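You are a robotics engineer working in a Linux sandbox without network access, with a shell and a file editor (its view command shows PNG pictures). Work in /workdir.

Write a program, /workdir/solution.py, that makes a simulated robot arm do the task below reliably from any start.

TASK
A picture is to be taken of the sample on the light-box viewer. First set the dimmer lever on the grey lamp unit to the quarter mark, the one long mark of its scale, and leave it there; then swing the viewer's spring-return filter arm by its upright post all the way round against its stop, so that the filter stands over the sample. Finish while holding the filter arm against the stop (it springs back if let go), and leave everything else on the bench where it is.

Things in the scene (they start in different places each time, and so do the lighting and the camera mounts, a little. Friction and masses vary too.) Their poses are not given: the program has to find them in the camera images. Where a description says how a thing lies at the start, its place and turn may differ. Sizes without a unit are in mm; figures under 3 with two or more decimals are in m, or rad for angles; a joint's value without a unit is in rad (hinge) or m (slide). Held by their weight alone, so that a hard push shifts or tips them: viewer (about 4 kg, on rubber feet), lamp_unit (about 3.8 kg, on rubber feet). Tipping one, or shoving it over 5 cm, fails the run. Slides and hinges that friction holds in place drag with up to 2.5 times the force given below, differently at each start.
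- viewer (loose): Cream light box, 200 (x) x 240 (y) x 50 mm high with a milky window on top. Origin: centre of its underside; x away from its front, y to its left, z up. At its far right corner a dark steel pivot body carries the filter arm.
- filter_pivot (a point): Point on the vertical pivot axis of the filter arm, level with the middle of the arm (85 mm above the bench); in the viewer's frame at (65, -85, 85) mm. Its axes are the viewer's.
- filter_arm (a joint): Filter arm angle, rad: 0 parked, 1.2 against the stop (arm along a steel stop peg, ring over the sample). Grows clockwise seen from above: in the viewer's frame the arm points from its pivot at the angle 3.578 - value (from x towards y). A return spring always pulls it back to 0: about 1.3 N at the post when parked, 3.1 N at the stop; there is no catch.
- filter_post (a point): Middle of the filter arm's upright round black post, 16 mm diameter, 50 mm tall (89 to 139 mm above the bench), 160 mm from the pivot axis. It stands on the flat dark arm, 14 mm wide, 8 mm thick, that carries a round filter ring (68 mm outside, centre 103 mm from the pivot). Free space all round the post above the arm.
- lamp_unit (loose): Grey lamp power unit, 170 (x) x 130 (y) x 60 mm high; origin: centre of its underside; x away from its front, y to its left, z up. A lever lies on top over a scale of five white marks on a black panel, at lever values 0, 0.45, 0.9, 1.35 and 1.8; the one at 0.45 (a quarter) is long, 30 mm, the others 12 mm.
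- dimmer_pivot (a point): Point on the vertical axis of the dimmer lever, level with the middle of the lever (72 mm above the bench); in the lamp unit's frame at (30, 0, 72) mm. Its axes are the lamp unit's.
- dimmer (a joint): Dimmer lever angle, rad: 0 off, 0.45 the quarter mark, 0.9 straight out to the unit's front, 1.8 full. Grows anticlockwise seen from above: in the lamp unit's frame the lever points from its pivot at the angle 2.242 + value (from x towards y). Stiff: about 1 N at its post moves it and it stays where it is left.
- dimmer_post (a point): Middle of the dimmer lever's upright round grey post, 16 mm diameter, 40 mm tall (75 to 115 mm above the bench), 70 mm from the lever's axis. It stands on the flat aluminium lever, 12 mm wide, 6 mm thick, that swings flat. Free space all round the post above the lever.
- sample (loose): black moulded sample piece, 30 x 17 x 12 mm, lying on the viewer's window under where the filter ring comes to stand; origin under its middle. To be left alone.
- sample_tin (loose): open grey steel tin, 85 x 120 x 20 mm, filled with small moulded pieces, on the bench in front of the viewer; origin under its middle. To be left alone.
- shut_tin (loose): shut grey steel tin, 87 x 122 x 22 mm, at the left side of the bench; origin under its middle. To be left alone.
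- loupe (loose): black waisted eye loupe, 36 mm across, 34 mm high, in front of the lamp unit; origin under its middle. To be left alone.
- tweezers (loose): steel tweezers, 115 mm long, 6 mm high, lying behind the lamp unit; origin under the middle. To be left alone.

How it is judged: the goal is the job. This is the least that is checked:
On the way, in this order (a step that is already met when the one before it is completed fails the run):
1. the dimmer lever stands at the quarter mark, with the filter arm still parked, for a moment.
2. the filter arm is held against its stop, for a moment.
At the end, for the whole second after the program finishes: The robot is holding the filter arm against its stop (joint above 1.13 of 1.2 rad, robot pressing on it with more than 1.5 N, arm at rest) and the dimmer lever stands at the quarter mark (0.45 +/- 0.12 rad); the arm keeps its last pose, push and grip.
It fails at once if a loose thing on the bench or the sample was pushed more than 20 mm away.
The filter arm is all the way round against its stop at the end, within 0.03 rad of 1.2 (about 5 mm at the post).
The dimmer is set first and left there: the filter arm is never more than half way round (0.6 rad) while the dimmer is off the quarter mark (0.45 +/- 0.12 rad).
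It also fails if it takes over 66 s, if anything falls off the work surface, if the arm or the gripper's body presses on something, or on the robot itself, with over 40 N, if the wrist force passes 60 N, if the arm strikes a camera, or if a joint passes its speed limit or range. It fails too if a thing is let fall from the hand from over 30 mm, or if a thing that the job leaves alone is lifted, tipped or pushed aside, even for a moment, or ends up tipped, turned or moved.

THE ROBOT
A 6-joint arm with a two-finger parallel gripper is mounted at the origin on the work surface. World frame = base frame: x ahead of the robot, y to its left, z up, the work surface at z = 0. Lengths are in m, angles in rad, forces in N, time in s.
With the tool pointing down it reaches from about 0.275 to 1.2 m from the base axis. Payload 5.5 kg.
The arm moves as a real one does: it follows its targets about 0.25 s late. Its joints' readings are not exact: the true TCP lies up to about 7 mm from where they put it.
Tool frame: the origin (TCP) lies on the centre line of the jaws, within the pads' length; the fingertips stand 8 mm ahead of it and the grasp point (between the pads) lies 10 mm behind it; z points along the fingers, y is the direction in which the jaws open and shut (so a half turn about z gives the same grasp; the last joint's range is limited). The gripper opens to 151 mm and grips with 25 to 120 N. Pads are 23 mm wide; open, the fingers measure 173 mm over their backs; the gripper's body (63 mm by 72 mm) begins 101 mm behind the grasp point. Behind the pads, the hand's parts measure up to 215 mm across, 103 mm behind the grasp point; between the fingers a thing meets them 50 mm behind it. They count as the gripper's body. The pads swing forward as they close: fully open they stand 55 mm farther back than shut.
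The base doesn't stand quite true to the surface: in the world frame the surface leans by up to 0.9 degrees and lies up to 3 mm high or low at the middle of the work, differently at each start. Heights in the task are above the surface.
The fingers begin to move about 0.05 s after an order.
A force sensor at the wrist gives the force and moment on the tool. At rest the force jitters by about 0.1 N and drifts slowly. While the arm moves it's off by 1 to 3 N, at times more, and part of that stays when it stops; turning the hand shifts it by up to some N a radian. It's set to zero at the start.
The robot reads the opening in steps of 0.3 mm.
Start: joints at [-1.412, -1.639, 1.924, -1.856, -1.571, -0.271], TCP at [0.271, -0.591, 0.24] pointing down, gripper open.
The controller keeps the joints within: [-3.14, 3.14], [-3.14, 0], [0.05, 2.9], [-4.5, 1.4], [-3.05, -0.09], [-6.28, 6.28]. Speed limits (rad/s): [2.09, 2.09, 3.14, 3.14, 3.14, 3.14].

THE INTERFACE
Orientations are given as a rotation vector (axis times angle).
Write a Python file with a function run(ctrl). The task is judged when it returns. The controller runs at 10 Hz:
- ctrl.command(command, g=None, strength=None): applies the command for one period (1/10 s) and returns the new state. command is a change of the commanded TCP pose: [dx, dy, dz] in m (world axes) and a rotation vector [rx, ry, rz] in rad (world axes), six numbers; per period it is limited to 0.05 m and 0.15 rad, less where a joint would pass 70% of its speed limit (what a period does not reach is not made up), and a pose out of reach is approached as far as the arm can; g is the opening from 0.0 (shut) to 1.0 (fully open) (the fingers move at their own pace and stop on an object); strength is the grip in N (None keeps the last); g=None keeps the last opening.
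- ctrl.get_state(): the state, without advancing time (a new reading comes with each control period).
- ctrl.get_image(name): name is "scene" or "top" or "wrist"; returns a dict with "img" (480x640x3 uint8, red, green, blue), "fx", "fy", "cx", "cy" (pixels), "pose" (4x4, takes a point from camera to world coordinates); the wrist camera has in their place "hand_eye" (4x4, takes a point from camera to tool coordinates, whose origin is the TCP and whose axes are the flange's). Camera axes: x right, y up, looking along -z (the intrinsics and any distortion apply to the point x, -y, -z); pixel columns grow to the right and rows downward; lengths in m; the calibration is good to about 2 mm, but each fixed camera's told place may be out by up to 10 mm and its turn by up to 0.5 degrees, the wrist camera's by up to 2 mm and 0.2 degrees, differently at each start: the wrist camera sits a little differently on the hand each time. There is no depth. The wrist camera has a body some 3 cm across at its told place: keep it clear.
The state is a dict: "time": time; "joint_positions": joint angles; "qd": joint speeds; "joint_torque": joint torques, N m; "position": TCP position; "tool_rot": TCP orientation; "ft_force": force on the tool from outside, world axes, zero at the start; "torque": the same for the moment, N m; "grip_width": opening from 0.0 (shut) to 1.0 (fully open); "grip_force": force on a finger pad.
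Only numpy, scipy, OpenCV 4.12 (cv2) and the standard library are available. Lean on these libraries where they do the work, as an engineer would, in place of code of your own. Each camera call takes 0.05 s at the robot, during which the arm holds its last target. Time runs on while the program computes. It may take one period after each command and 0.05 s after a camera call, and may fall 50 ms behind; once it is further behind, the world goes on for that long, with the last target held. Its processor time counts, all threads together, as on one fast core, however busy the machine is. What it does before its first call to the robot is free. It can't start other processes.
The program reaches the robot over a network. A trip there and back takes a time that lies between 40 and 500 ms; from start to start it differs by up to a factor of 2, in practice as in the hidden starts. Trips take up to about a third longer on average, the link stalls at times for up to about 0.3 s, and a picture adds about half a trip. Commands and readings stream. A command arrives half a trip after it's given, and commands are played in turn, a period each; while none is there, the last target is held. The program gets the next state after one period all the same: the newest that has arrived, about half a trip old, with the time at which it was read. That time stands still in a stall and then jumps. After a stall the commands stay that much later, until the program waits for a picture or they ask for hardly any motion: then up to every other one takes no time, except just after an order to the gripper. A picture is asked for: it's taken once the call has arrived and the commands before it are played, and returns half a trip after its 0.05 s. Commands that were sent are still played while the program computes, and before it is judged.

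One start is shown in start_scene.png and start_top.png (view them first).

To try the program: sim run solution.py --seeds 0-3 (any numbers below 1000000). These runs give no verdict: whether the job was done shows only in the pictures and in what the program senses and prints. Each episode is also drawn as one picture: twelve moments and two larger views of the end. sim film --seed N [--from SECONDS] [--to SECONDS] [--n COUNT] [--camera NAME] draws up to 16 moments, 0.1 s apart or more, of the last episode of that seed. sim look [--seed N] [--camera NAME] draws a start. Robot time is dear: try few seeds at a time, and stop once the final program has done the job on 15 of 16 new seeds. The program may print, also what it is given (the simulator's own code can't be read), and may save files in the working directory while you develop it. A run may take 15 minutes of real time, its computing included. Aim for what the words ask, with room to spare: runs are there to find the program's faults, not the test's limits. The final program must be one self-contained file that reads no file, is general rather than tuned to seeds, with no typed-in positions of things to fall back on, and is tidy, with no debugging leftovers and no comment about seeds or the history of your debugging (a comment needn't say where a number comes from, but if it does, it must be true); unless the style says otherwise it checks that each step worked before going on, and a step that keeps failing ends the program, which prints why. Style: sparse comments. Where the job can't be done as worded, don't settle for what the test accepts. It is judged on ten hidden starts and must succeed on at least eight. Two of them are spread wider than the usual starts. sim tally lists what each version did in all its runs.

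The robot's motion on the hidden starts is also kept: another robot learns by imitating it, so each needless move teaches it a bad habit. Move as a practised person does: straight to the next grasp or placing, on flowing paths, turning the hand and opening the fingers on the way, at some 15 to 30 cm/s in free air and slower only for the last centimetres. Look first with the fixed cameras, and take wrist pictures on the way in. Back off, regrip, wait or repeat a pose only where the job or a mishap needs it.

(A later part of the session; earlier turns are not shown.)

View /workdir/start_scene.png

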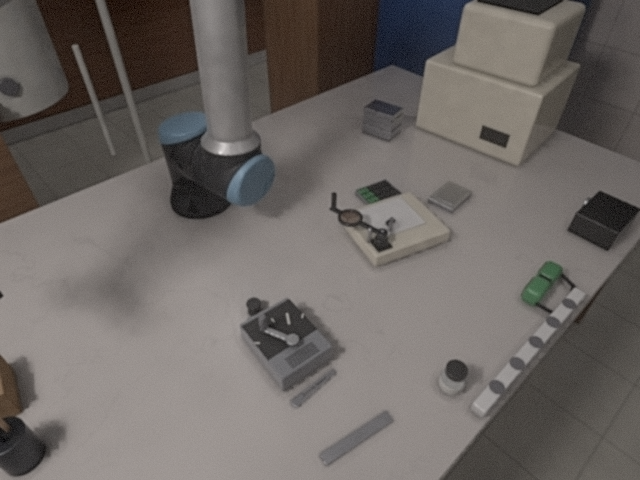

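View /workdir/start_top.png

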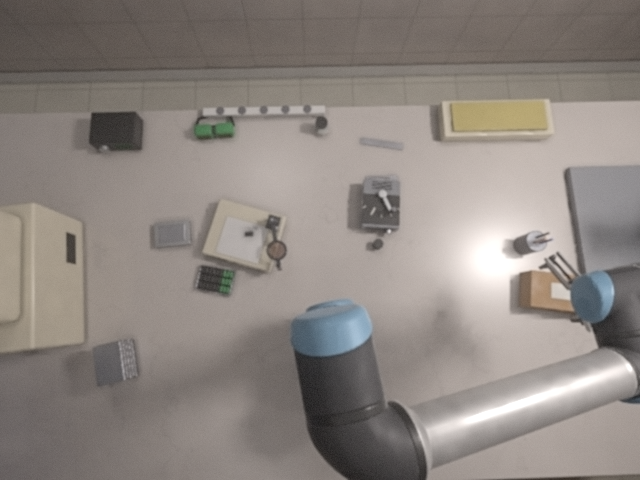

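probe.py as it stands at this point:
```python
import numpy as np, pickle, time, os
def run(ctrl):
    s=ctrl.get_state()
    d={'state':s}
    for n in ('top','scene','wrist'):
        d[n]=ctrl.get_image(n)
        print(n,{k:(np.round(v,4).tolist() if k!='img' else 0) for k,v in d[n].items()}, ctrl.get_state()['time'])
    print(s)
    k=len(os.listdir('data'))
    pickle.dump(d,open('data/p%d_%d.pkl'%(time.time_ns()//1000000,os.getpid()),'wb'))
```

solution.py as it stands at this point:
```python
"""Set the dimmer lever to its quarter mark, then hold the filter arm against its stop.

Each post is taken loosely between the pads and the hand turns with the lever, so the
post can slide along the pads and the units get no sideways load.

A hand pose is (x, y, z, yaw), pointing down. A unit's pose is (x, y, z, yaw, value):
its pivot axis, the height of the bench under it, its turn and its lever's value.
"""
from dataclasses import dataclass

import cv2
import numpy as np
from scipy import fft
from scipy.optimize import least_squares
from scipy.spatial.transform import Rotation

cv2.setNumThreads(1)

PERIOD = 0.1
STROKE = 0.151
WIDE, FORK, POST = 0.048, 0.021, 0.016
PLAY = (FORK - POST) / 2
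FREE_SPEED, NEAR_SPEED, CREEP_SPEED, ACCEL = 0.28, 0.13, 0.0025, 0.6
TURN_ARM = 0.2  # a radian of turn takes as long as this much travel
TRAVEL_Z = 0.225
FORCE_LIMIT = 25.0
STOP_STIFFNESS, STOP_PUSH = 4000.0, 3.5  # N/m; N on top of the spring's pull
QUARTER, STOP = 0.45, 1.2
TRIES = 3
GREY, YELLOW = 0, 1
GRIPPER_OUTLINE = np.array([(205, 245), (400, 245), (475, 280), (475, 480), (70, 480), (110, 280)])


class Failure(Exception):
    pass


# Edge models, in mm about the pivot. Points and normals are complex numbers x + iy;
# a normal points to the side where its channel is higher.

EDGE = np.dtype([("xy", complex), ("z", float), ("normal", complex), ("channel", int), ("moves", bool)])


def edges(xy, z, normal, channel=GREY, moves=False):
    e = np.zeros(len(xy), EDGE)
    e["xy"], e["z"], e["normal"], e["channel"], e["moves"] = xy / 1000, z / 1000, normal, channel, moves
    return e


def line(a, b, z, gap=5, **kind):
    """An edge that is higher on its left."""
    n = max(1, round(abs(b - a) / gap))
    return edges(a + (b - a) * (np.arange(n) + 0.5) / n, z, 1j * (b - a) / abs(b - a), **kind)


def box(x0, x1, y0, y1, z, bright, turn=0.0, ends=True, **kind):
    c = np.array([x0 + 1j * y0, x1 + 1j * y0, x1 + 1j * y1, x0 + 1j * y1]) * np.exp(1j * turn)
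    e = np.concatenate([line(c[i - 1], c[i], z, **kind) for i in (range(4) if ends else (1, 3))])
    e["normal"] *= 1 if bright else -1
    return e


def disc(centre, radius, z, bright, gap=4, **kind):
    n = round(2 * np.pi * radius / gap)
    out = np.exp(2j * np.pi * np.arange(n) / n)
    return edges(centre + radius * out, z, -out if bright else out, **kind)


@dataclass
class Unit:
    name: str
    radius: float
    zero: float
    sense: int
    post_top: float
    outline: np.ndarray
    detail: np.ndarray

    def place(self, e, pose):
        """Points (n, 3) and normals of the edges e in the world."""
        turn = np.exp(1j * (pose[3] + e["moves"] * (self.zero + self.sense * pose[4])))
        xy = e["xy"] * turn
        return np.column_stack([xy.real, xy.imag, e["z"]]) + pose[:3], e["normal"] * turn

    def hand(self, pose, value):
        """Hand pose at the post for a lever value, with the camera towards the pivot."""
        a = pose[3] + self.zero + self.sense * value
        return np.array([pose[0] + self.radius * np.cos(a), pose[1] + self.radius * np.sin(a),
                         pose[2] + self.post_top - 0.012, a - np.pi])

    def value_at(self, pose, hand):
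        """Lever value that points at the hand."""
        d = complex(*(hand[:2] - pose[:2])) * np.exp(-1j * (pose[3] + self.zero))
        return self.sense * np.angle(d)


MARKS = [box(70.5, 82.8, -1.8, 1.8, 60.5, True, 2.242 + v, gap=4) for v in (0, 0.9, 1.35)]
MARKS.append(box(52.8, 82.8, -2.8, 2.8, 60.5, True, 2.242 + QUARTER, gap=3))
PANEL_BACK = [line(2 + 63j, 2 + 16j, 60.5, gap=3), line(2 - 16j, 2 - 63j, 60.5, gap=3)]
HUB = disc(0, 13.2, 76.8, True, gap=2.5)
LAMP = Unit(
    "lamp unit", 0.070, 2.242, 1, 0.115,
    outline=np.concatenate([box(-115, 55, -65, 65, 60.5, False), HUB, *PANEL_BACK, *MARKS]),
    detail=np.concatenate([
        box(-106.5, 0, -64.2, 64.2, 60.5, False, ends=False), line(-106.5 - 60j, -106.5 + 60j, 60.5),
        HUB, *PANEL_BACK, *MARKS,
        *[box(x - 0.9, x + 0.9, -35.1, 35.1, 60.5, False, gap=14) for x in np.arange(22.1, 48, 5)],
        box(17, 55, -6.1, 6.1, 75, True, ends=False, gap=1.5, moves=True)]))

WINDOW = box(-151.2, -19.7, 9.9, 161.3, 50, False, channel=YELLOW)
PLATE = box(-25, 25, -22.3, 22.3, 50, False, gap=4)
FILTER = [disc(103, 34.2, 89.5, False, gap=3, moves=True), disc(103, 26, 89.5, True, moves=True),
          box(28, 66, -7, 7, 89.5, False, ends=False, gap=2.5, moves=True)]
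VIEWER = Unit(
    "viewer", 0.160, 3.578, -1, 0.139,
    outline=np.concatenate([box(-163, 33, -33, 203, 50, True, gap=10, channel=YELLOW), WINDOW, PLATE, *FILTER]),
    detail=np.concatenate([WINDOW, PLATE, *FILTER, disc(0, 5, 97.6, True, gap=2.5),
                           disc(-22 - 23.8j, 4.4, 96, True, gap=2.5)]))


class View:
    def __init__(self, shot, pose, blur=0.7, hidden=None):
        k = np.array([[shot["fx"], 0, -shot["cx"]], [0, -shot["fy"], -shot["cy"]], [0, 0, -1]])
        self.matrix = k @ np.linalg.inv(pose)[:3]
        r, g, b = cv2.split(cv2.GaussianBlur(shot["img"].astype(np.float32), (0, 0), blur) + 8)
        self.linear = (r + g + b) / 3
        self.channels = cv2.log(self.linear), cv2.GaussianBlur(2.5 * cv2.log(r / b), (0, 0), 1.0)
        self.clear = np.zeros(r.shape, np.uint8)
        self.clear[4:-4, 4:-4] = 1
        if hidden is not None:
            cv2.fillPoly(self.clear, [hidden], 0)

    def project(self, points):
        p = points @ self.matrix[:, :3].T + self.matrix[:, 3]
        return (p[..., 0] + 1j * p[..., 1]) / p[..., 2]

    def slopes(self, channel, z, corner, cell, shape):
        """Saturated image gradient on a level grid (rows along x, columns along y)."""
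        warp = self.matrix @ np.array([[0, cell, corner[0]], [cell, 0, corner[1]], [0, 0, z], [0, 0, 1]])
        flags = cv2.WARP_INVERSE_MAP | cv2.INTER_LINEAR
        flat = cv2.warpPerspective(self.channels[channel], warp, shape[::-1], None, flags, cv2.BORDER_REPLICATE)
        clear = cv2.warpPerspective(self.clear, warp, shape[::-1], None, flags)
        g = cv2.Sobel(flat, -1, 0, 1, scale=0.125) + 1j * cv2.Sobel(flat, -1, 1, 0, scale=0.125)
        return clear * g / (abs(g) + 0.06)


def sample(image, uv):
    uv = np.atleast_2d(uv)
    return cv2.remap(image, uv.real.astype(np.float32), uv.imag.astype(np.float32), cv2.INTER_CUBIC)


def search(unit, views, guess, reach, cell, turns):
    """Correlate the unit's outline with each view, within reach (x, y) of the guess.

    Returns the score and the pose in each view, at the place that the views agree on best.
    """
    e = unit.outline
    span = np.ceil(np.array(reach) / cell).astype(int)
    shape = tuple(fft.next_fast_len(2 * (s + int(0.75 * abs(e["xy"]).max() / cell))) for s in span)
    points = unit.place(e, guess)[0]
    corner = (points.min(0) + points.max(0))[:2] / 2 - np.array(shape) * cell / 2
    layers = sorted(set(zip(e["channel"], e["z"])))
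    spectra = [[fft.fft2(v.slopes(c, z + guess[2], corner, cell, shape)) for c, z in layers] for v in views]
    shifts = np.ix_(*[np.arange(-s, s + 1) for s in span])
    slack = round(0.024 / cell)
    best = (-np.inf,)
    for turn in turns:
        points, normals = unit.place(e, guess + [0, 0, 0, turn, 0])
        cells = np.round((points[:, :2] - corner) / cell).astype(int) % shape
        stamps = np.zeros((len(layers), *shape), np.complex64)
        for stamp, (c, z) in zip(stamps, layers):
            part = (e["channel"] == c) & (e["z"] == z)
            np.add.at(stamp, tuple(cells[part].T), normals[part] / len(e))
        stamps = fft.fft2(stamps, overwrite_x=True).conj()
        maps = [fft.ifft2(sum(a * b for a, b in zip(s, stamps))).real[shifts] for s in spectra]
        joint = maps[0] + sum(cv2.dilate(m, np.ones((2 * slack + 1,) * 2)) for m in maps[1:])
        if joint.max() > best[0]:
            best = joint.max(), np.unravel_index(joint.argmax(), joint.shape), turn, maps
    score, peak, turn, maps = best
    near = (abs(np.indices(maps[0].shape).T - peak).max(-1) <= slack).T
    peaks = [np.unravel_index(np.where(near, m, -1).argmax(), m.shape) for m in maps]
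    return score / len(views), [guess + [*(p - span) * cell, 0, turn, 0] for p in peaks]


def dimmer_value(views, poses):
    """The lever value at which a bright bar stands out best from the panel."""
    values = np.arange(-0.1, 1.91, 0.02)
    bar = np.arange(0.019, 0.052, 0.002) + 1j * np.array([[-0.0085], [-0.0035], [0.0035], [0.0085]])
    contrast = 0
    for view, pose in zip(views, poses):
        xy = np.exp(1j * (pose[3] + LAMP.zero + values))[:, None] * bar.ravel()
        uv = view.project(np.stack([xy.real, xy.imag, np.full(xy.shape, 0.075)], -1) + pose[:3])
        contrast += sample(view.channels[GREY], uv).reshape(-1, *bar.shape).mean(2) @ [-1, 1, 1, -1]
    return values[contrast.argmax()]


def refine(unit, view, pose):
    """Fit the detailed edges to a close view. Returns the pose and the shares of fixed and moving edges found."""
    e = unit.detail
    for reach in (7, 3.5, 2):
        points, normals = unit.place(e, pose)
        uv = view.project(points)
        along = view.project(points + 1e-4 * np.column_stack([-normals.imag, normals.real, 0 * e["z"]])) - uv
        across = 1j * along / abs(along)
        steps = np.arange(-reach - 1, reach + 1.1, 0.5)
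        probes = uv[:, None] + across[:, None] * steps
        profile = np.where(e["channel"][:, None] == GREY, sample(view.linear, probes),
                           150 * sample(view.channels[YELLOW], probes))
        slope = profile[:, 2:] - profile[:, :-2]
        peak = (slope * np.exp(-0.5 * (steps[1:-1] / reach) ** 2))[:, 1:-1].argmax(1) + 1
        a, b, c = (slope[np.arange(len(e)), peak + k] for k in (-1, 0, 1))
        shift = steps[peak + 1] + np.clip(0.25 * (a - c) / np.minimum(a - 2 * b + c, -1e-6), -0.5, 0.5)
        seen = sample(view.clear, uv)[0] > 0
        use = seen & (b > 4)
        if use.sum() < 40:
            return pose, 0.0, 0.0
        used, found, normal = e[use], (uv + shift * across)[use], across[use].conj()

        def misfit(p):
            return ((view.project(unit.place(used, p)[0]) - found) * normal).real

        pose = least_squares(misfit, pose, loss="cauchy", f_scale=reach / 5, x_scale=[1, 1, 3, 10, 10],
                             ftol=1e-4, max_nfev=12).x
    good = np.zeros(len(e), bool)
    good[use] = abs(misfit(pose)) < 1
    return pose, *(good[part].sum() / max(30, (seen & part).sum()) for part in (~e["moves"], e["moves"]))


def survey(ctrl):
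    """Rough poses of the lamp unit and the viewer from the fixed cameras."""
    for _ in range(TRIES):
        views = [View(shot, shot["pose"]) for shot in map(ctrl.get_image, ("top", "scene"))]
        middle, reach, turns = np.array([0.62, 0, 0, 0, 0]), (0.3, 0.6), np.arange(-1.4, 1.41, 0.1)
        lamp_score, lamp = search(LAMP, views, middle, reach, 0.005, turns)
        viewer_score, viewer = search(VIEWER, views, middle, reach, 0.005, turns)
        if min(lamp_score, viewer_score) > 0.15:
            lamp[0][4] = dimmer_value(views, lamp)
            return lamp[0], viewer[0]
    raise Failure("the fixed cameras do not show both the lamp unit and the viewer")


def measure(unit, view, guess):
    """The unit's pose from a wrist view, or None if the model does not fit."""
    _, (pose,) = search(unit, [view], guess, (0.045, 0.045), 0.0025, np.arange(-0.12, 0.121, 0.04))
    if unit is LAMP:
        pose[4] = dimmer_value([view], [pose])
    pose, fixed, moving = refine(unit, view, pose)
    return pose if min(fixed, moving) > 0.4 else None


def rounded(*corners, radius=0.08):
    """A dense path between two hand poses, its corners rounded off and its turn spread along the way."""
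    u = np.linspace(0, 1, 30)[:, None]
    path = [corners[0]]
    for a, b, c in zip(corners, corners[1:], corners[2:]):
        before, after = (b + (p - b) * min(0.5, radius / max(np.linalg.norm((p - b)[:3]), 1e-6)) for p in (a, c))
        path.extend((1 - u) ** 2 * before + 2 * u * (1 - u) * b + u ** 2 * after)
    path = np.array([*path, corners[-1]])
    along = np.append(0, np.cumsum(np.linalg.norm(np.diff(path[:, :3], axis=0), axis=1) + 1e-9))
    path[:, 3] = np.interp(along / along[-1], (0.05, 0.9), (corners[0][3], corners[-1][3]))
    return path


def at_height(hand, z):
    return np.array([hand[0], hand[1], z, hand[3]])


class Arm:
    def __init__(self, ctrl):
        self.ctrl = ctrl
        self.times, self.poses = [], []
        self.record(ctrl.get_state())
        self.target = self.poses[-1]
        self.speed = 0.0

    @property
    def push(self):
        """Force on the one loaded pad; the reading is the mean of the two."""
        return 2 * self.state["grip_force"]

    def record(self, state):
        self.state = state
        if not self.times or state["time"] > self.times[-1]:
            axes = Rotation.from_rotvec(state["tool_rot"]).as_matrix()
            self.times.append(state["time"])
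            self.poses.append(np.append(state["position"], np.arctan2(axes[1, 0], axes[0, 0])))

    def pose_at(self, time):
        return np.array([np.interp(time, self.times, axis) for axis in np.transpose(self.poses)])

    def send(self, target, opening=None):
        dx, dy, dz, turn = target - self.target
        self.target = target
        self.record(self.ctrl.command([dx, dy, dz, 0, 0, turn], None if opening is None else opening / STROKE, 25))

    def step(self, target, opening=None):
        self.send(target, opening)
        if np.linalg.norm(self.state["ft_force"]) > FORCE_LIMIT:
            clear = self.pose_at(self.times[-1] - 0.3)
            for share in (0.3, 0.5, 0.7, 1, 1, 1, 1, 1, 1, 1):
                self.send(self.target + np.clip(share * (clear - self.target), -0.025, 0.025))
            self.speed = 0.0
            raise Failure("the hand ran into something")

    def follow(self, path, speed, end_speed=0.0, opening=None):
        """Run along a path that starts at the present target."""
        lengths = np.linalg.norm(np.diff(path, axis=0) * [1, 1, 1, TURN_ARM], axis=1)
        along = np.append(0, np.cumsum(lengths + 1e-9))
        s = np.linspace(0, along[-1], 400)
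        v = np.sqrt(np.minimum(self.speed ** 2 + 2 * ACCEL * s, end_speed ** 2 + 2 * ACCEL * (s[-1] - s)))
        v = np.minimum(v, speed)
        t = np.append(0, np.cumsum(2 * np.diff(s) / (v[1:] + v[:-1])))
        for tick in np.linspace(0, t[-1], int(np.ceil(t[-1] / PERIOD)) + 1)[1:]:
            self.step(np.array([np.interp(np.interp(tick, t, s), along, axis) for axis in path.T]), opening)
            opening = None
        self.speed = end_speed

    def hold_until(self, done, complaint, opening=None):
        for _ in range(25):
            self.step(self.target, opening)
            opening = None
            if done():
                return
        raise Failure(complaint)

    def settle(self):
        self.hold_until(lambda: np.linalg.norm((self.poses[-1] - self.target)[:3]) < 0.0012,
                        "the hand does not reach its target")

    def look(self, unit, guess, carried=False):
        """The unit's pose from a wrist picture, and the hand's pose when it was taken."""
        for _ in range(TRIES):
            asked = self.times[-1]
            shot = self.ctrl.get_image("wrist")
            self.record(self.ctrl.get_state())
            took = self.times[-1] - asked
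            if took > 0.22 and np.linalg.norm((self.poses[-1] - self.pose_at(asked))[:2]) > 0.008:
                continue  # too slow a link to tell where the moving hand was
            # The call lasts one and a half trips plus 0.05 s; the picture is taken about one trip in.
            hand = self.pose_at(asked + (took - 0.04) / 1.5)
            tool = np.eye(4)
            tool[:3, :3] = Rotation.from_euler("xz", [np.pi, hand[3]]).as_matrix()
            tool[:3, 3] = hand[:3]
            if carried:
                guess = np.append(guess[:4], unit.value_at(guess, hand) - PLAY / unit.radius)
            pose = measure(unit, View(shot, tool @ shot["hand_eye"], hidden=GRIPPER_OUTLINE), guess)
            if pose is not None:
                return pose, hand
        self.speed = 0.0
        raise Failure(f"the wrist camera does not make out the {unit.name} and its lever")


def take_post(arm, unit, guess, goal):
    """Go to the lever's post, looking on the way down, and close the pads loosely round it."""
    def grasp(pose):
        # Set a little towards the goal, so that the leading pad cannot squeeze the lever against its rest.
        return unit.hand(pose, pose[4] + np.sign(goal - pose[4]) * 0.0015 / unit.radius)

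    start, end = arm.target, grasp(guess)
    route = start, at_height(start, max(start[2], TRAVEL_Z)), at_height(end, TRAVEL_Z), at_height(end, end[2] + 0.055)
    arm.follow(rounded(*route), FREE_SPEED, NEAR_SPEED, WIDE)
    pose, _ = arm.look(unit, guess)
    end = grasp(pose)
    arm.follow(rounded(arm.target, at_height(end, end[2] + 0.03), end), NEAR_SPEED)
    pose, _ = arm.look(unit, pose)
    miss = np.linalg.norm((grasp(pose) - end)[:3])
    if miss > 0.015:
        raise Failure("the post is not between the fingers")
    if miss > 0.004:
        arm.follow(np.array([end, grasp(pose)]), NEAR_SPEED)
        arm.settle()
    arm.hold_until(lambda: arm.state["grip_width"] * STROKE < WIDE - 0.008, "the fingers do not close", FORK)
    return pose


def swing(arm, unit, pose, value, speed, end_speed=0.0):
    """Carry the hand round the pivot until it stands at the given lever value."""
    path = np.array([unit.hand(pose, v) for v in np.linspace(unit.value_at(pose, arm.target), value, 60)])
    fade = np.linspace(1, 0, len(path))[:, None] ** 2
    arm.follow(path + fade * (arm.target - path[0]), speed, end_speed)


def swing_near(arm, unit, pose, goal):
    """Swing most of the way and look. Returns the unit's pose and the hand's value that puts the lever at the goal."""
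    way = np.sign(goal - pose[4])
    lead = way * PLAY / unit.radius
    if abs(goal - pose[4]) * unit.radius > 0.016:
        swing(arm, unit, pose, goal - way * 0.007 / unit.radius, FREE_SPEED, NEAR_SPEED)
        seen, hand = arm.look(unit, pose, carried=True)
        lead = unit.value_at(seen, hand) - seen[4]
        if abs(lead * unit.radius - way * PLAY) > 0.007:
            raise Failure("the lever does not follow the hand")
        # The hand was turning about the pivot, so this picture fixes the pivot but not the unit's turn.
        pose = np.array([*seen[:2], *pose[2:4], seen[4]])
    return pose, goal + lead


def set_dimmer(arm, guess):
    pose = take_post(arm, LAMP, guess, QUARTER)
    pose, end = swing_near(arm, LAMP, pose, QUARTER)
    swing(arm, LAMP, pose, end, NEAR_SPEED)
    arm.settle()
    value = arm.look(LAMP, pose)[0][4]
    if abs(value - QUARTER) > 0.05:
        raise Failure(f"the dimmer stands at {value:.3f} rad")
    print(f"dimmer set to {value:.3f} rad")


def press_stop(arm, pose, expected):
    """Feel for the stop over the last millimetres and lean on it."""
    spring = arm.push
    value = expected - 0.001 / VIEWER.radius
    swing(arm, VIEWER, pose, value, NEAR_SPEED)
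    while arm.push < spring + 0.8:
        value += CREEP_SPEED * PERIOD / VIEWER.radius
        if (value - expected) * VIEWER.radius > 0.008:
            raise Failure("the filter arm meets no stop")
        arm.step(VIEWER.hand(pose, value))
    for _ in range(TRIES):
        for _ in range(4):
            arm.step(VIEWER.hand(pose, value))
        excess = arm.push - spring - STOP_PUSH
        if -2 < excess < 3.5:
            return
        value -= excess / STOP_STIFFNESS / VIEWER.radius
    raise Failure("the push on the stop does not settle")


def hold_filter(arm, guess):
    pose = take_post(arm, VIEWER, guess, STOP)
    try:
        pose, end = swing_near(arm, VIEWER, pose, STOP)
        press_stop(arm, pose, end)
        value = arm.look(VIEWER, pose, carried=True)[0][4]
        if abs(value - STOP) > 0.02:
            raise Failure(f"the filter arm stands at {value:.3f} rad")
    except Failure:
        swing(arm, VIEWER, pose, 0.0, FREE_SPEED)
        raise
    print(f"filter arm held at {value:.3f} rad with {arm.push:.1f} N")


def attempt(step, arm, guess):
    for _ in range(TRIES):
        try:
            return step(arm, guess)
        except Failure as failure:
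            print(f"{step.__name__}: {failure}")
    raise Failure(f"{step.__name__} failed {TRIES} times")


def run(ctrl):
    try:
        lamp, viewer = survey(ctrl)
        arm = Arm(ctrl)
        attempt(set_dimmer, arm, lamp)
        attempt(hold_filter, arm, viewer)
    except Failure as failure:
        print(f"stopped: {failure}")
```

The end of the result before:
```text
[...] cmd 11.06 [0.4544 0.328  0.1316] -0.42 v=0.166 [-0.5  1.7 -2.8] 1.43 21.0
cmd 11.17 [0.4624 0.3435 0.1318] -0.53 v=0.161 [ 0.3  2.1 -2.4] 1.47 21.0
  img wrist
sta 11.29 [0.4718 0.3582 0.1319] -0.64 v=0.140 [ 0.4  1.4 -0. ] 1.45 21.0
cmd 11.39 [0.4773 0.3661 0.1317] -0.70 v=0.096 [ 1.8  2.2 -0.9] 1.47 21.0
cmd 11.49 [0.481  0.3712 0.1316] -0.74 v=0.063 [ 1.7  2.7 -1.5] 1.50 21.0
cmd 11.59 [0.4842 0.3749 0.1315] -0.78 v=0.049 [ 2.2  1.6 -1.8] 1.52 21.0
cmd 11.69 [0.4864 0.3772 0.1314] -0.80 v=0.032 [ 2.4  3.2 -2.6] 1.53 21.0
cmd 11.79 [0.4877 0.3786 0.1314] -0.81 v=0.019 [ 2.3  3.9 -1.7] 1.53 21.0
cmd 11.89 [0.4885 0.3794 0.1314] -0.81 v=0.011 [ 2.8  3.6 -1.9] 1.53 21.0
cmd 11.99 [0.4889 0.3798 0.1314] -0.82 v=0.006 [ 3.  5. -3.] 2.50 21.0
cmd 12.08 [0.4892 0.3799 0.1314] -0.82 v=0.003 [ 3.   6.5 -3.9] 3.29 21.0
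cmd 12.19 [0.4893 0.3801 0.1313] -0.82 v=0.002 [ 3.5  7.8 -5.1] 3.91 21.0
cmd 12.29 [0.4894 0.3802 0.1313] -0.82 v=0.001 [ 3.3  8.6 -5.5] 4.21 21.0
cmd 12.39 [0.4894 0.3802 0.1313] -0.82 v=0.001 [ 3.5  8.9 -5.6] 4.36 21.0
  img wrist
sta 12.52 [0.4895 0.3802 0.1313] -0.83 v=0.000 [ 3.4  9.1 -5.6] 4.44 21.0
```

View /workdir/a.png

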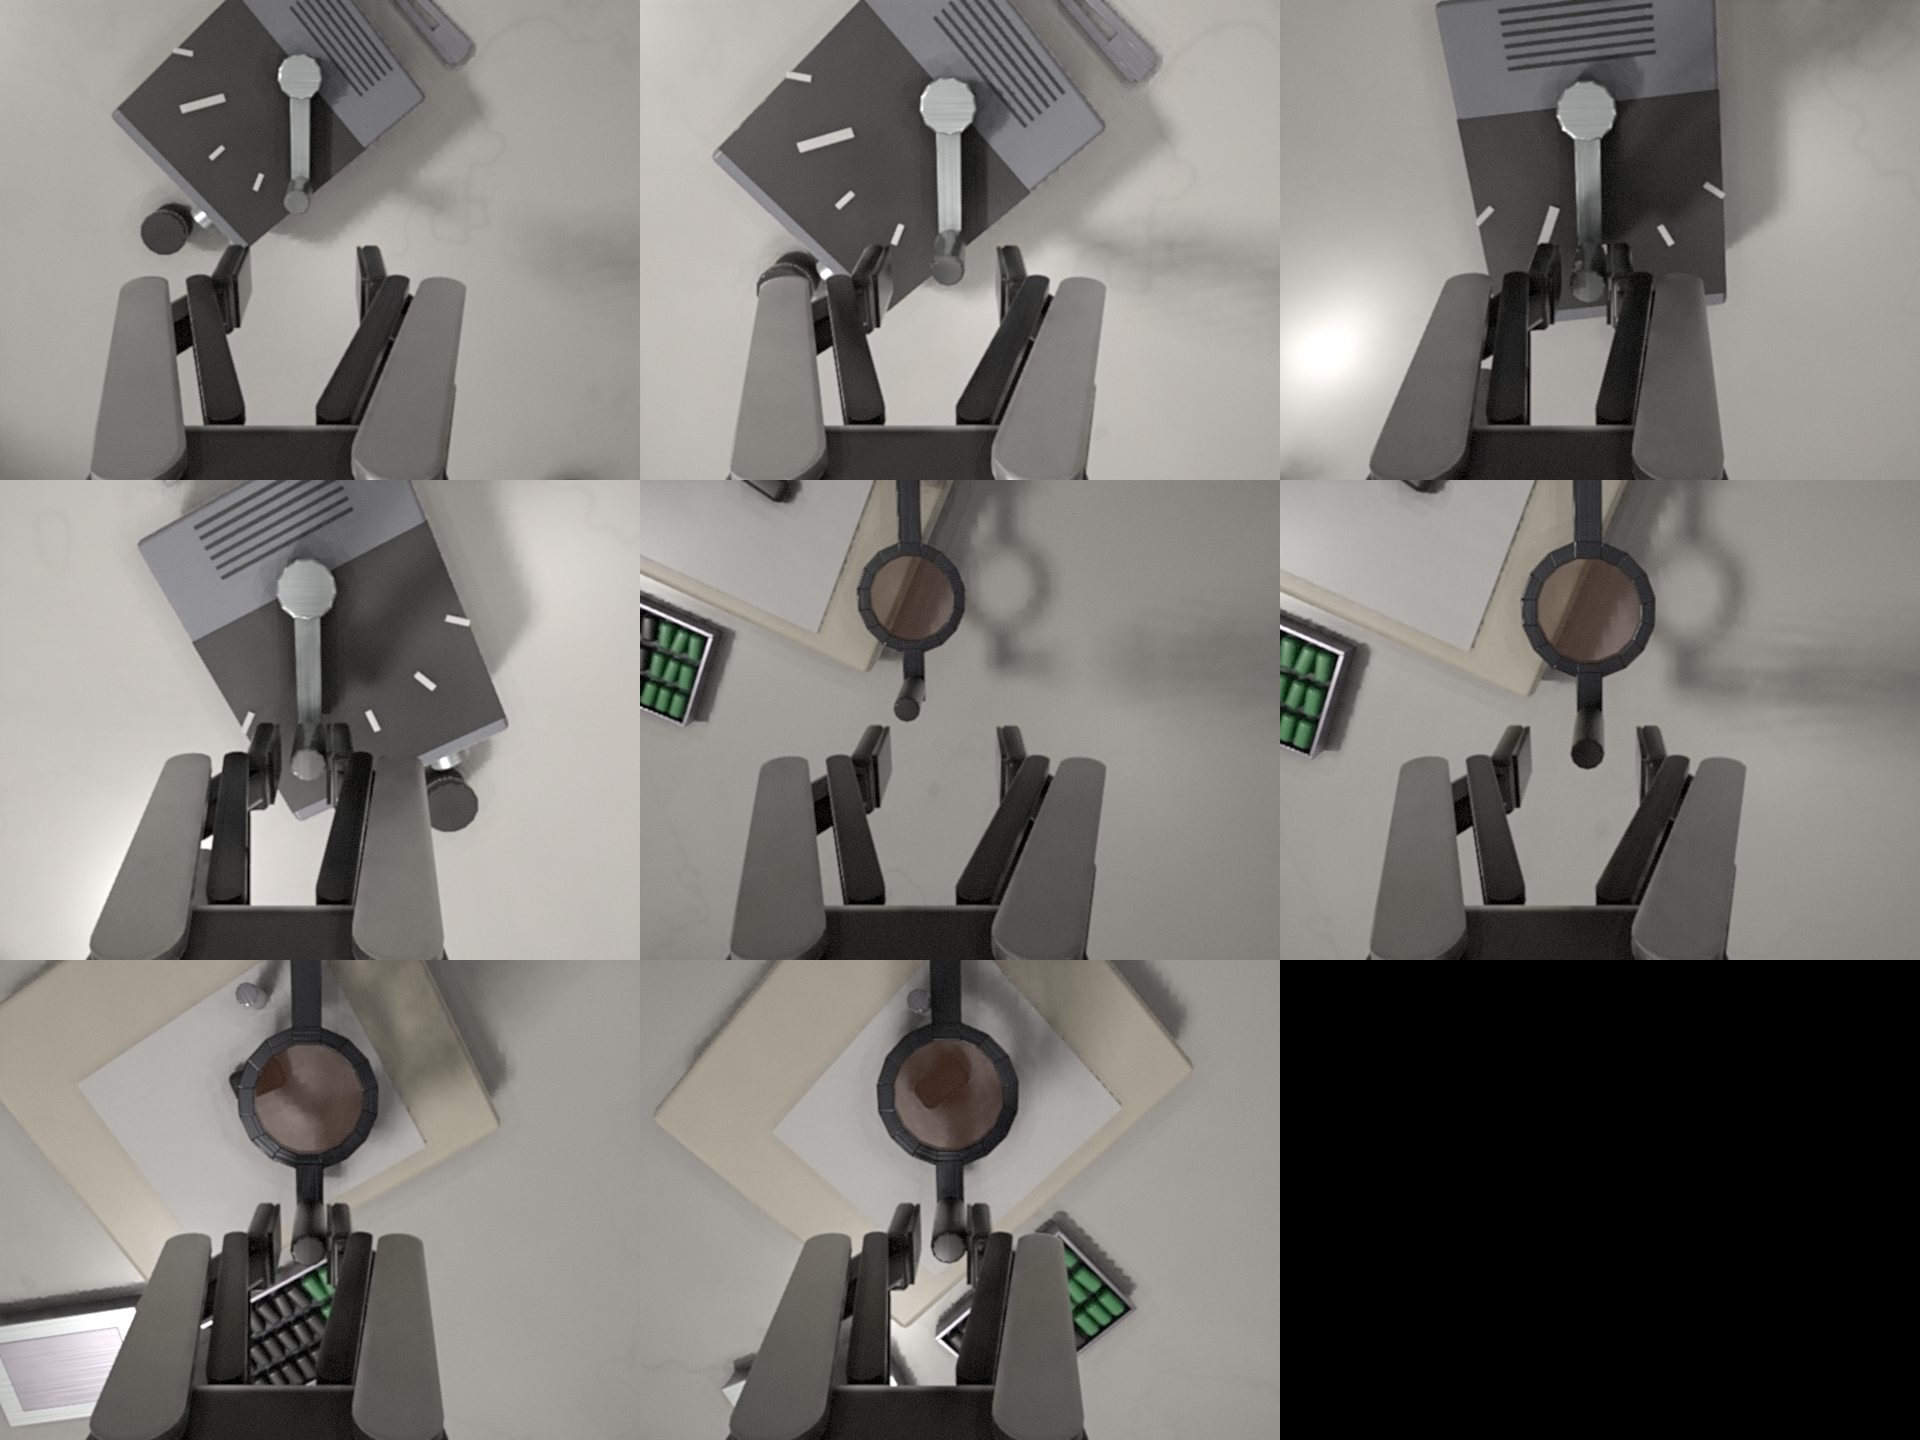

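```bash
cd /workdir; python3 - <<'E'
s=open('solution.py').read()
def rep(a,b):
    global s
    assert s.count(a)==1,a
    s=s.replace(a,b)
rep("from scipy.optimize","from scipy.interpolate import CubicSpline\nfrom scipy.optimize")
rep('''        return np.array([np.interp(time, self.times, axis) for axis in np.transpose(self.poses)])
''','''        if time <= self.times[0]:
            return self.poses[0]
        return CubicSpline(self.times[-12:], self.poses[-12:])(min(time, self.times[-1]))
''')
rep('''    def hold_until(self, done, complaint, opening=None):
        for _ in range(25):
            self.step(self.target, opening)
''','''    def hold_until(self, target, done, complaint, opening=None):
        for _ in range(25):
            self.step(target, opening)
''')
rep('''    def settle(self):
        self.hold_until(lambda: np.linalg.norm((self.poses[-1] - self.target)[:3]) < 0.0012,
                        "the hand does not reach its target")
''','''    def settle(self, target, within):
        self.hold_until(target, lambda: np.linalg.norm((self.poses[-1] - target)[:2]) < within,
                        "the hand does not reach its target")
''')
rep('''    miss = np.linalg.norm((grasp(pose) - end)[:3])
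    if miss > 0.015:
        raise Failure("the post is not between the fingers")
    if miss > 0.004:
        arm.follow(np.array([end, grasp(pose)]), NEAR_SPEED)
        arm.settle()
    arm.hold_until(lambda: arm.state["grip_width"] * STROKE < WIDE - 0.008, "the fingers do not close", FORK)
''','''    end = grasp(pose)
    miss = np.linalg.norm((end - arm.target)[:2])
    if miss > 0.015:
        raise Failure("the post is not between the fingers")
    if miss > 0.004:
        arm.settle(end, 0.004)
    arm.hold_until(end, lambda: arm.state["grip_width"] * STROKE < WIDE - 0.008, "the fingers do not close", FORK)
''')
rep("    arm.settle()\n","    arm.settle(arm.target, 0.0012)\n")
rep("expected - 0.001 /","expected - 0.0015 /")
rep("took > 0.22","took > 0.2")
open('solution.py','w').write(s)
E
cat > probe.py <<'E'
import pickle,hashlib
def run(ctrl):
    d={n:ctrl.get_image(n) for n in ('top','scene')}
    k=hashlib.md5(d['top']['pose'].tobytes()).hexdigest()[:6]; print(k)
    pickle.dump(d,open('data/f_%s.pkl'%k,'wb'))
E
sim run probe.py --seeds 10-33 | grep -E '^seed [0-9]+:|^    [0-9a-f]{6}' | paste - - 
cat > t2.py <<'E'
import pickle,glob,numpy as np,cv2
import solution as S
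np.set_printoptions(suppress=True,precision=3,linewidth=200)
T=[]
for f in sorted(glob.glob('data/f_*.pkl')):
    d=pickle.load(open(f,'rb'))
    views=[S.View(d[n],d[n]['pose']) for n in ('top','scene')]
    a=(np.array([.62,0,0,0,0]),(.3,.6),.005,np.arange(-1.4,1.41,.1))
    sl,pl=S.search(S.LAMP,views,*a);sv,pv=S.search(S.VIEWER,views,*a)
    pl[0][4]=S.dimmer_value(views,pl)
    gap=min(np.linalg.norm((S.LAMP.hand(pl[0],v)-S.VIEWER.hand(pv[0],0))[:2]) for v in np.linspace(.45,pl[0][4],9))
    print(f,'%.2f %.2f'%(sl,sv),pl[0],pv[0],'gap %.3f'%gap,[round(float(S.dimmer_value([v],[q])),2) for v,q in zip(views,pl)])
    im=cv2.resize(d['top']['img'],None,fx=1.5,fy=1.5)
    for u,p in((S.LAMP,pl[0]),(S.VIEWER,pv[0])):
        h=u.hand(p,p[4]);h[2]=.08
        z=views[0].project(np.array([h[:3],[*p[:2],.08]]))*1.5
        for w in z:cv2.circle(im,(int(w.real),int(w.imag)),2,(255,0,0),-1)
    T.append(im[200:500,220:700])
cv2.imwrite('a.png',np.vstack([np.hstack(T[i:i+4]) for i in range(0,24,4)])[...,::-1])
E
python3 t2.py
```

View /workdir/a.png

```text
seed 10: ran (1.52 s)	    14e076
seed 11: ran (1.53 s)	    fe91ed
seed 12: ran (1.58 s)	    15f08b
seed 13: ran (1.58 s)	    3128d4
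seed 14: ran (1.56 s)	    c6a32a
seed 15: ran (1.53 s)	    200171
seed 16: ran (1.55 s)	    98f8f6
seed 17: ran (1.55 s)	    b974c8
seed 18: ran (1.53 s)	    d46d4f
seed 19: ran (1.74 s)	    593135
seed 20: ran (1.6 s)	    f71fe0
seed 21: ran (1.55 s)	    4067c7
seed 22: ran (1.61 s)	    68d5cf
seed 23: ran (1.61 s)	    07662b
seed 24: ran (1.53 s)	    72213b
seed 25: ran (1.53 s)	    e2e057
seed 26: ran (1.57 s)	    7779fb
seed 27: ran (1.53 s)	    cde9ea
seed 28: ran (1.53 s)	    d62efa
seed 29: ran (1.57 s)	    fc4b4b
seed 30: ran (1.58 s)	    54651b
seed 31: ran (1.59 s)	    a3caca
seed 32: ran (1.55 s)	    47bf12
seed 33: ran (1.57 s)	    1855f8
data/f_07662b.pkl 0.49 0.41 [ 0.64  0.23  0.   -0.3   1.44] [ 0.565 -0.235  0.    -0.4    0.   ] gap 0.484 [1.42, 0.56]
data/f_14e076.pkl 0.40 0.45 [0.655 0.195 0.    0.3   1.68 ] [ 0.595 -0.345  0.    -0.2    0.   ] gap 0.547 [1.48, 1.8]
data/f_15f08b.pkl 0.45 0.44 [0.725 0.01  0.    0.    1.54 ] [ 0.69   0.145  0.    -0.2    0.   ] gap 0.144 [1.44, 1.58]
data/f_1855f8.pkl 0.42 0.36 [ 0.525 -0.22   0.    -0.4    1.3  ] [ 0.675  0.165  0.    -0.4    0.   ] gap 0.329 [1.32, 1.28]
data/f_200171.pkl 0.47 0.43 [0.525 0.285 0.    0.    1.86 ] [ 0.68 -0.08  0.    0.2   0.  ] gap 0.408 [1.8, 0.68]
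data/f_3128d4.pkl 0.46 0.39 [ 0.595 -0.11   0.    -0.4    1.82 ] [0.585 0.235 0.    0.    0.   ] gap 0.250 [1.66, 1.9]
data/f_4067c7.pkl 0.44 0.41 [ 0.615  0.395  0.    -0.5    1.58 ] [ 0.6   -0.165  0.     0.1    0.   ] gap 0.635 [1.52, 0.46]
data/f_47bf12.pkl 0.42 0.38 [ 0.615 -0.02   0.     0.2    1.36 ] [0.69  0.215 0.    0.1   0.   ] gap 0.136 [1.26, 1.36]
data/f_54651b.pkl 0.45 0.45 [ 0.63   0.195  0.    -0.4    1.56 ] [ 0.535 -0.24   0.    -0.1    0.   ] gap 0.503 [1.54, 1.58]
data/f_593135.pkl 0.47 0.41 [ 0.535 -0.195  0.     0.1    1.8  ] [ 0.555  0.245  0.    -0.2    0.   ] gap 0.385 [1.74, 1.82]
data/f_68d5cf.pkl 0.43 0.35 [ 0.62 -0.26  0.    0.2   1.48] [0.65  0.255 0.    0.2   0.   ] gap 0.404 [1.28, 1.52]
data/f_72213b.pkl 0.49 0.42 [ 0.56  -0.225  0.    -0.7    1.66 ] [0.585 0.29  0.    0.4   0.   ] gap 0.337 [1.48, 1.68]
data/f_7779fb.pkl 0.45 0.39 [0.59  0.265 0.    0.1   1.18 ] [ 0.555 -0.305  0.     0.3    0.   ] gap 0.657 [1.16, 1.2]
data/f_98f8f6.pkl 0.46 0.47 [ 0.695 -0.16   0.     0.4    1.64 ] [0.655 0.025 0.    0.1   0.   ] gap 0.147 [1.42, 1.66]
data/f_a3caca.pkl 0.47 0.43 [ 0.62 -0.2   0.   -0.5   1.26] [0.68  0.195 0.    0.1   0.   ] gap 0.259 [1.22, 1.26]
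data/f_b974c8.pkl 0.31 0.42 [0.555 0.28  0.    0.2   1.06 ] [ 0.64  -0.275  0.    -0.1    0.   ] gap 0.583 [1.04, 1.14]
data/f_c6a32a.pkl 0.37 0.45 [ 0.63 -0.17  0.    0.2   1.34] [0.635 0.115 0.    0.4   0.   ] gap 0.153 [1.24, 1.36]
data/f_cde9ea.pkl 0.51 0.45 [ 0.58  -0.305  0.    -0.3    1.78 ] [0.615 0.245 0.    0.2   0.   ] gap 0.409 [1.6, 1.8]
data/f_d46d4f.pkl 0.38 0.47 [ 0.515 -0.26   0.    -0.5    1.12 ] [0.675 0.125 0.    0.    0.   ] gap 0.266 [1.16, 1.1]
data/f_d62efa.pkl 0.49 0.42 [0.505 0.315 0.    0.3   1.62 ] [ 0.605 -0.28   0.    -0.4    0.   ] gap 0.542 [1.54, 1.78]
data/f_e2e057.pkl 0.47 0.45 [0.485 0.135 0.    0.4   1.34 ] [ 0.565 -0.395  0.    -0.2    0.   ] gap 0.516 [1.32, 1.36]
data/f_f71fe0.pkl 0.52 0.44 [ 0.575 -0.29   0.    -0.1    1.34 ] [ 0.595  0.1    0.    -0.3    0.   ] gap 0.341 [1.28, 1.34]
data/f_fc4b4b.pkl 0.50 0.46 [ 0.52   0.105  0.    -0.5    1.24 ] [ 0.595 -0.285  0.    -0.4    0.   ] gap 0.407 [1.2, 1.26]
data/f_fe91ed.pkl 0.57 0.38 [ 0.575  0.325  0.    -0.5    1.5  ] [ 0.495 -0.33   0.    -0.2    0.   ] gap 0.705 [1.56, 1.46]
```

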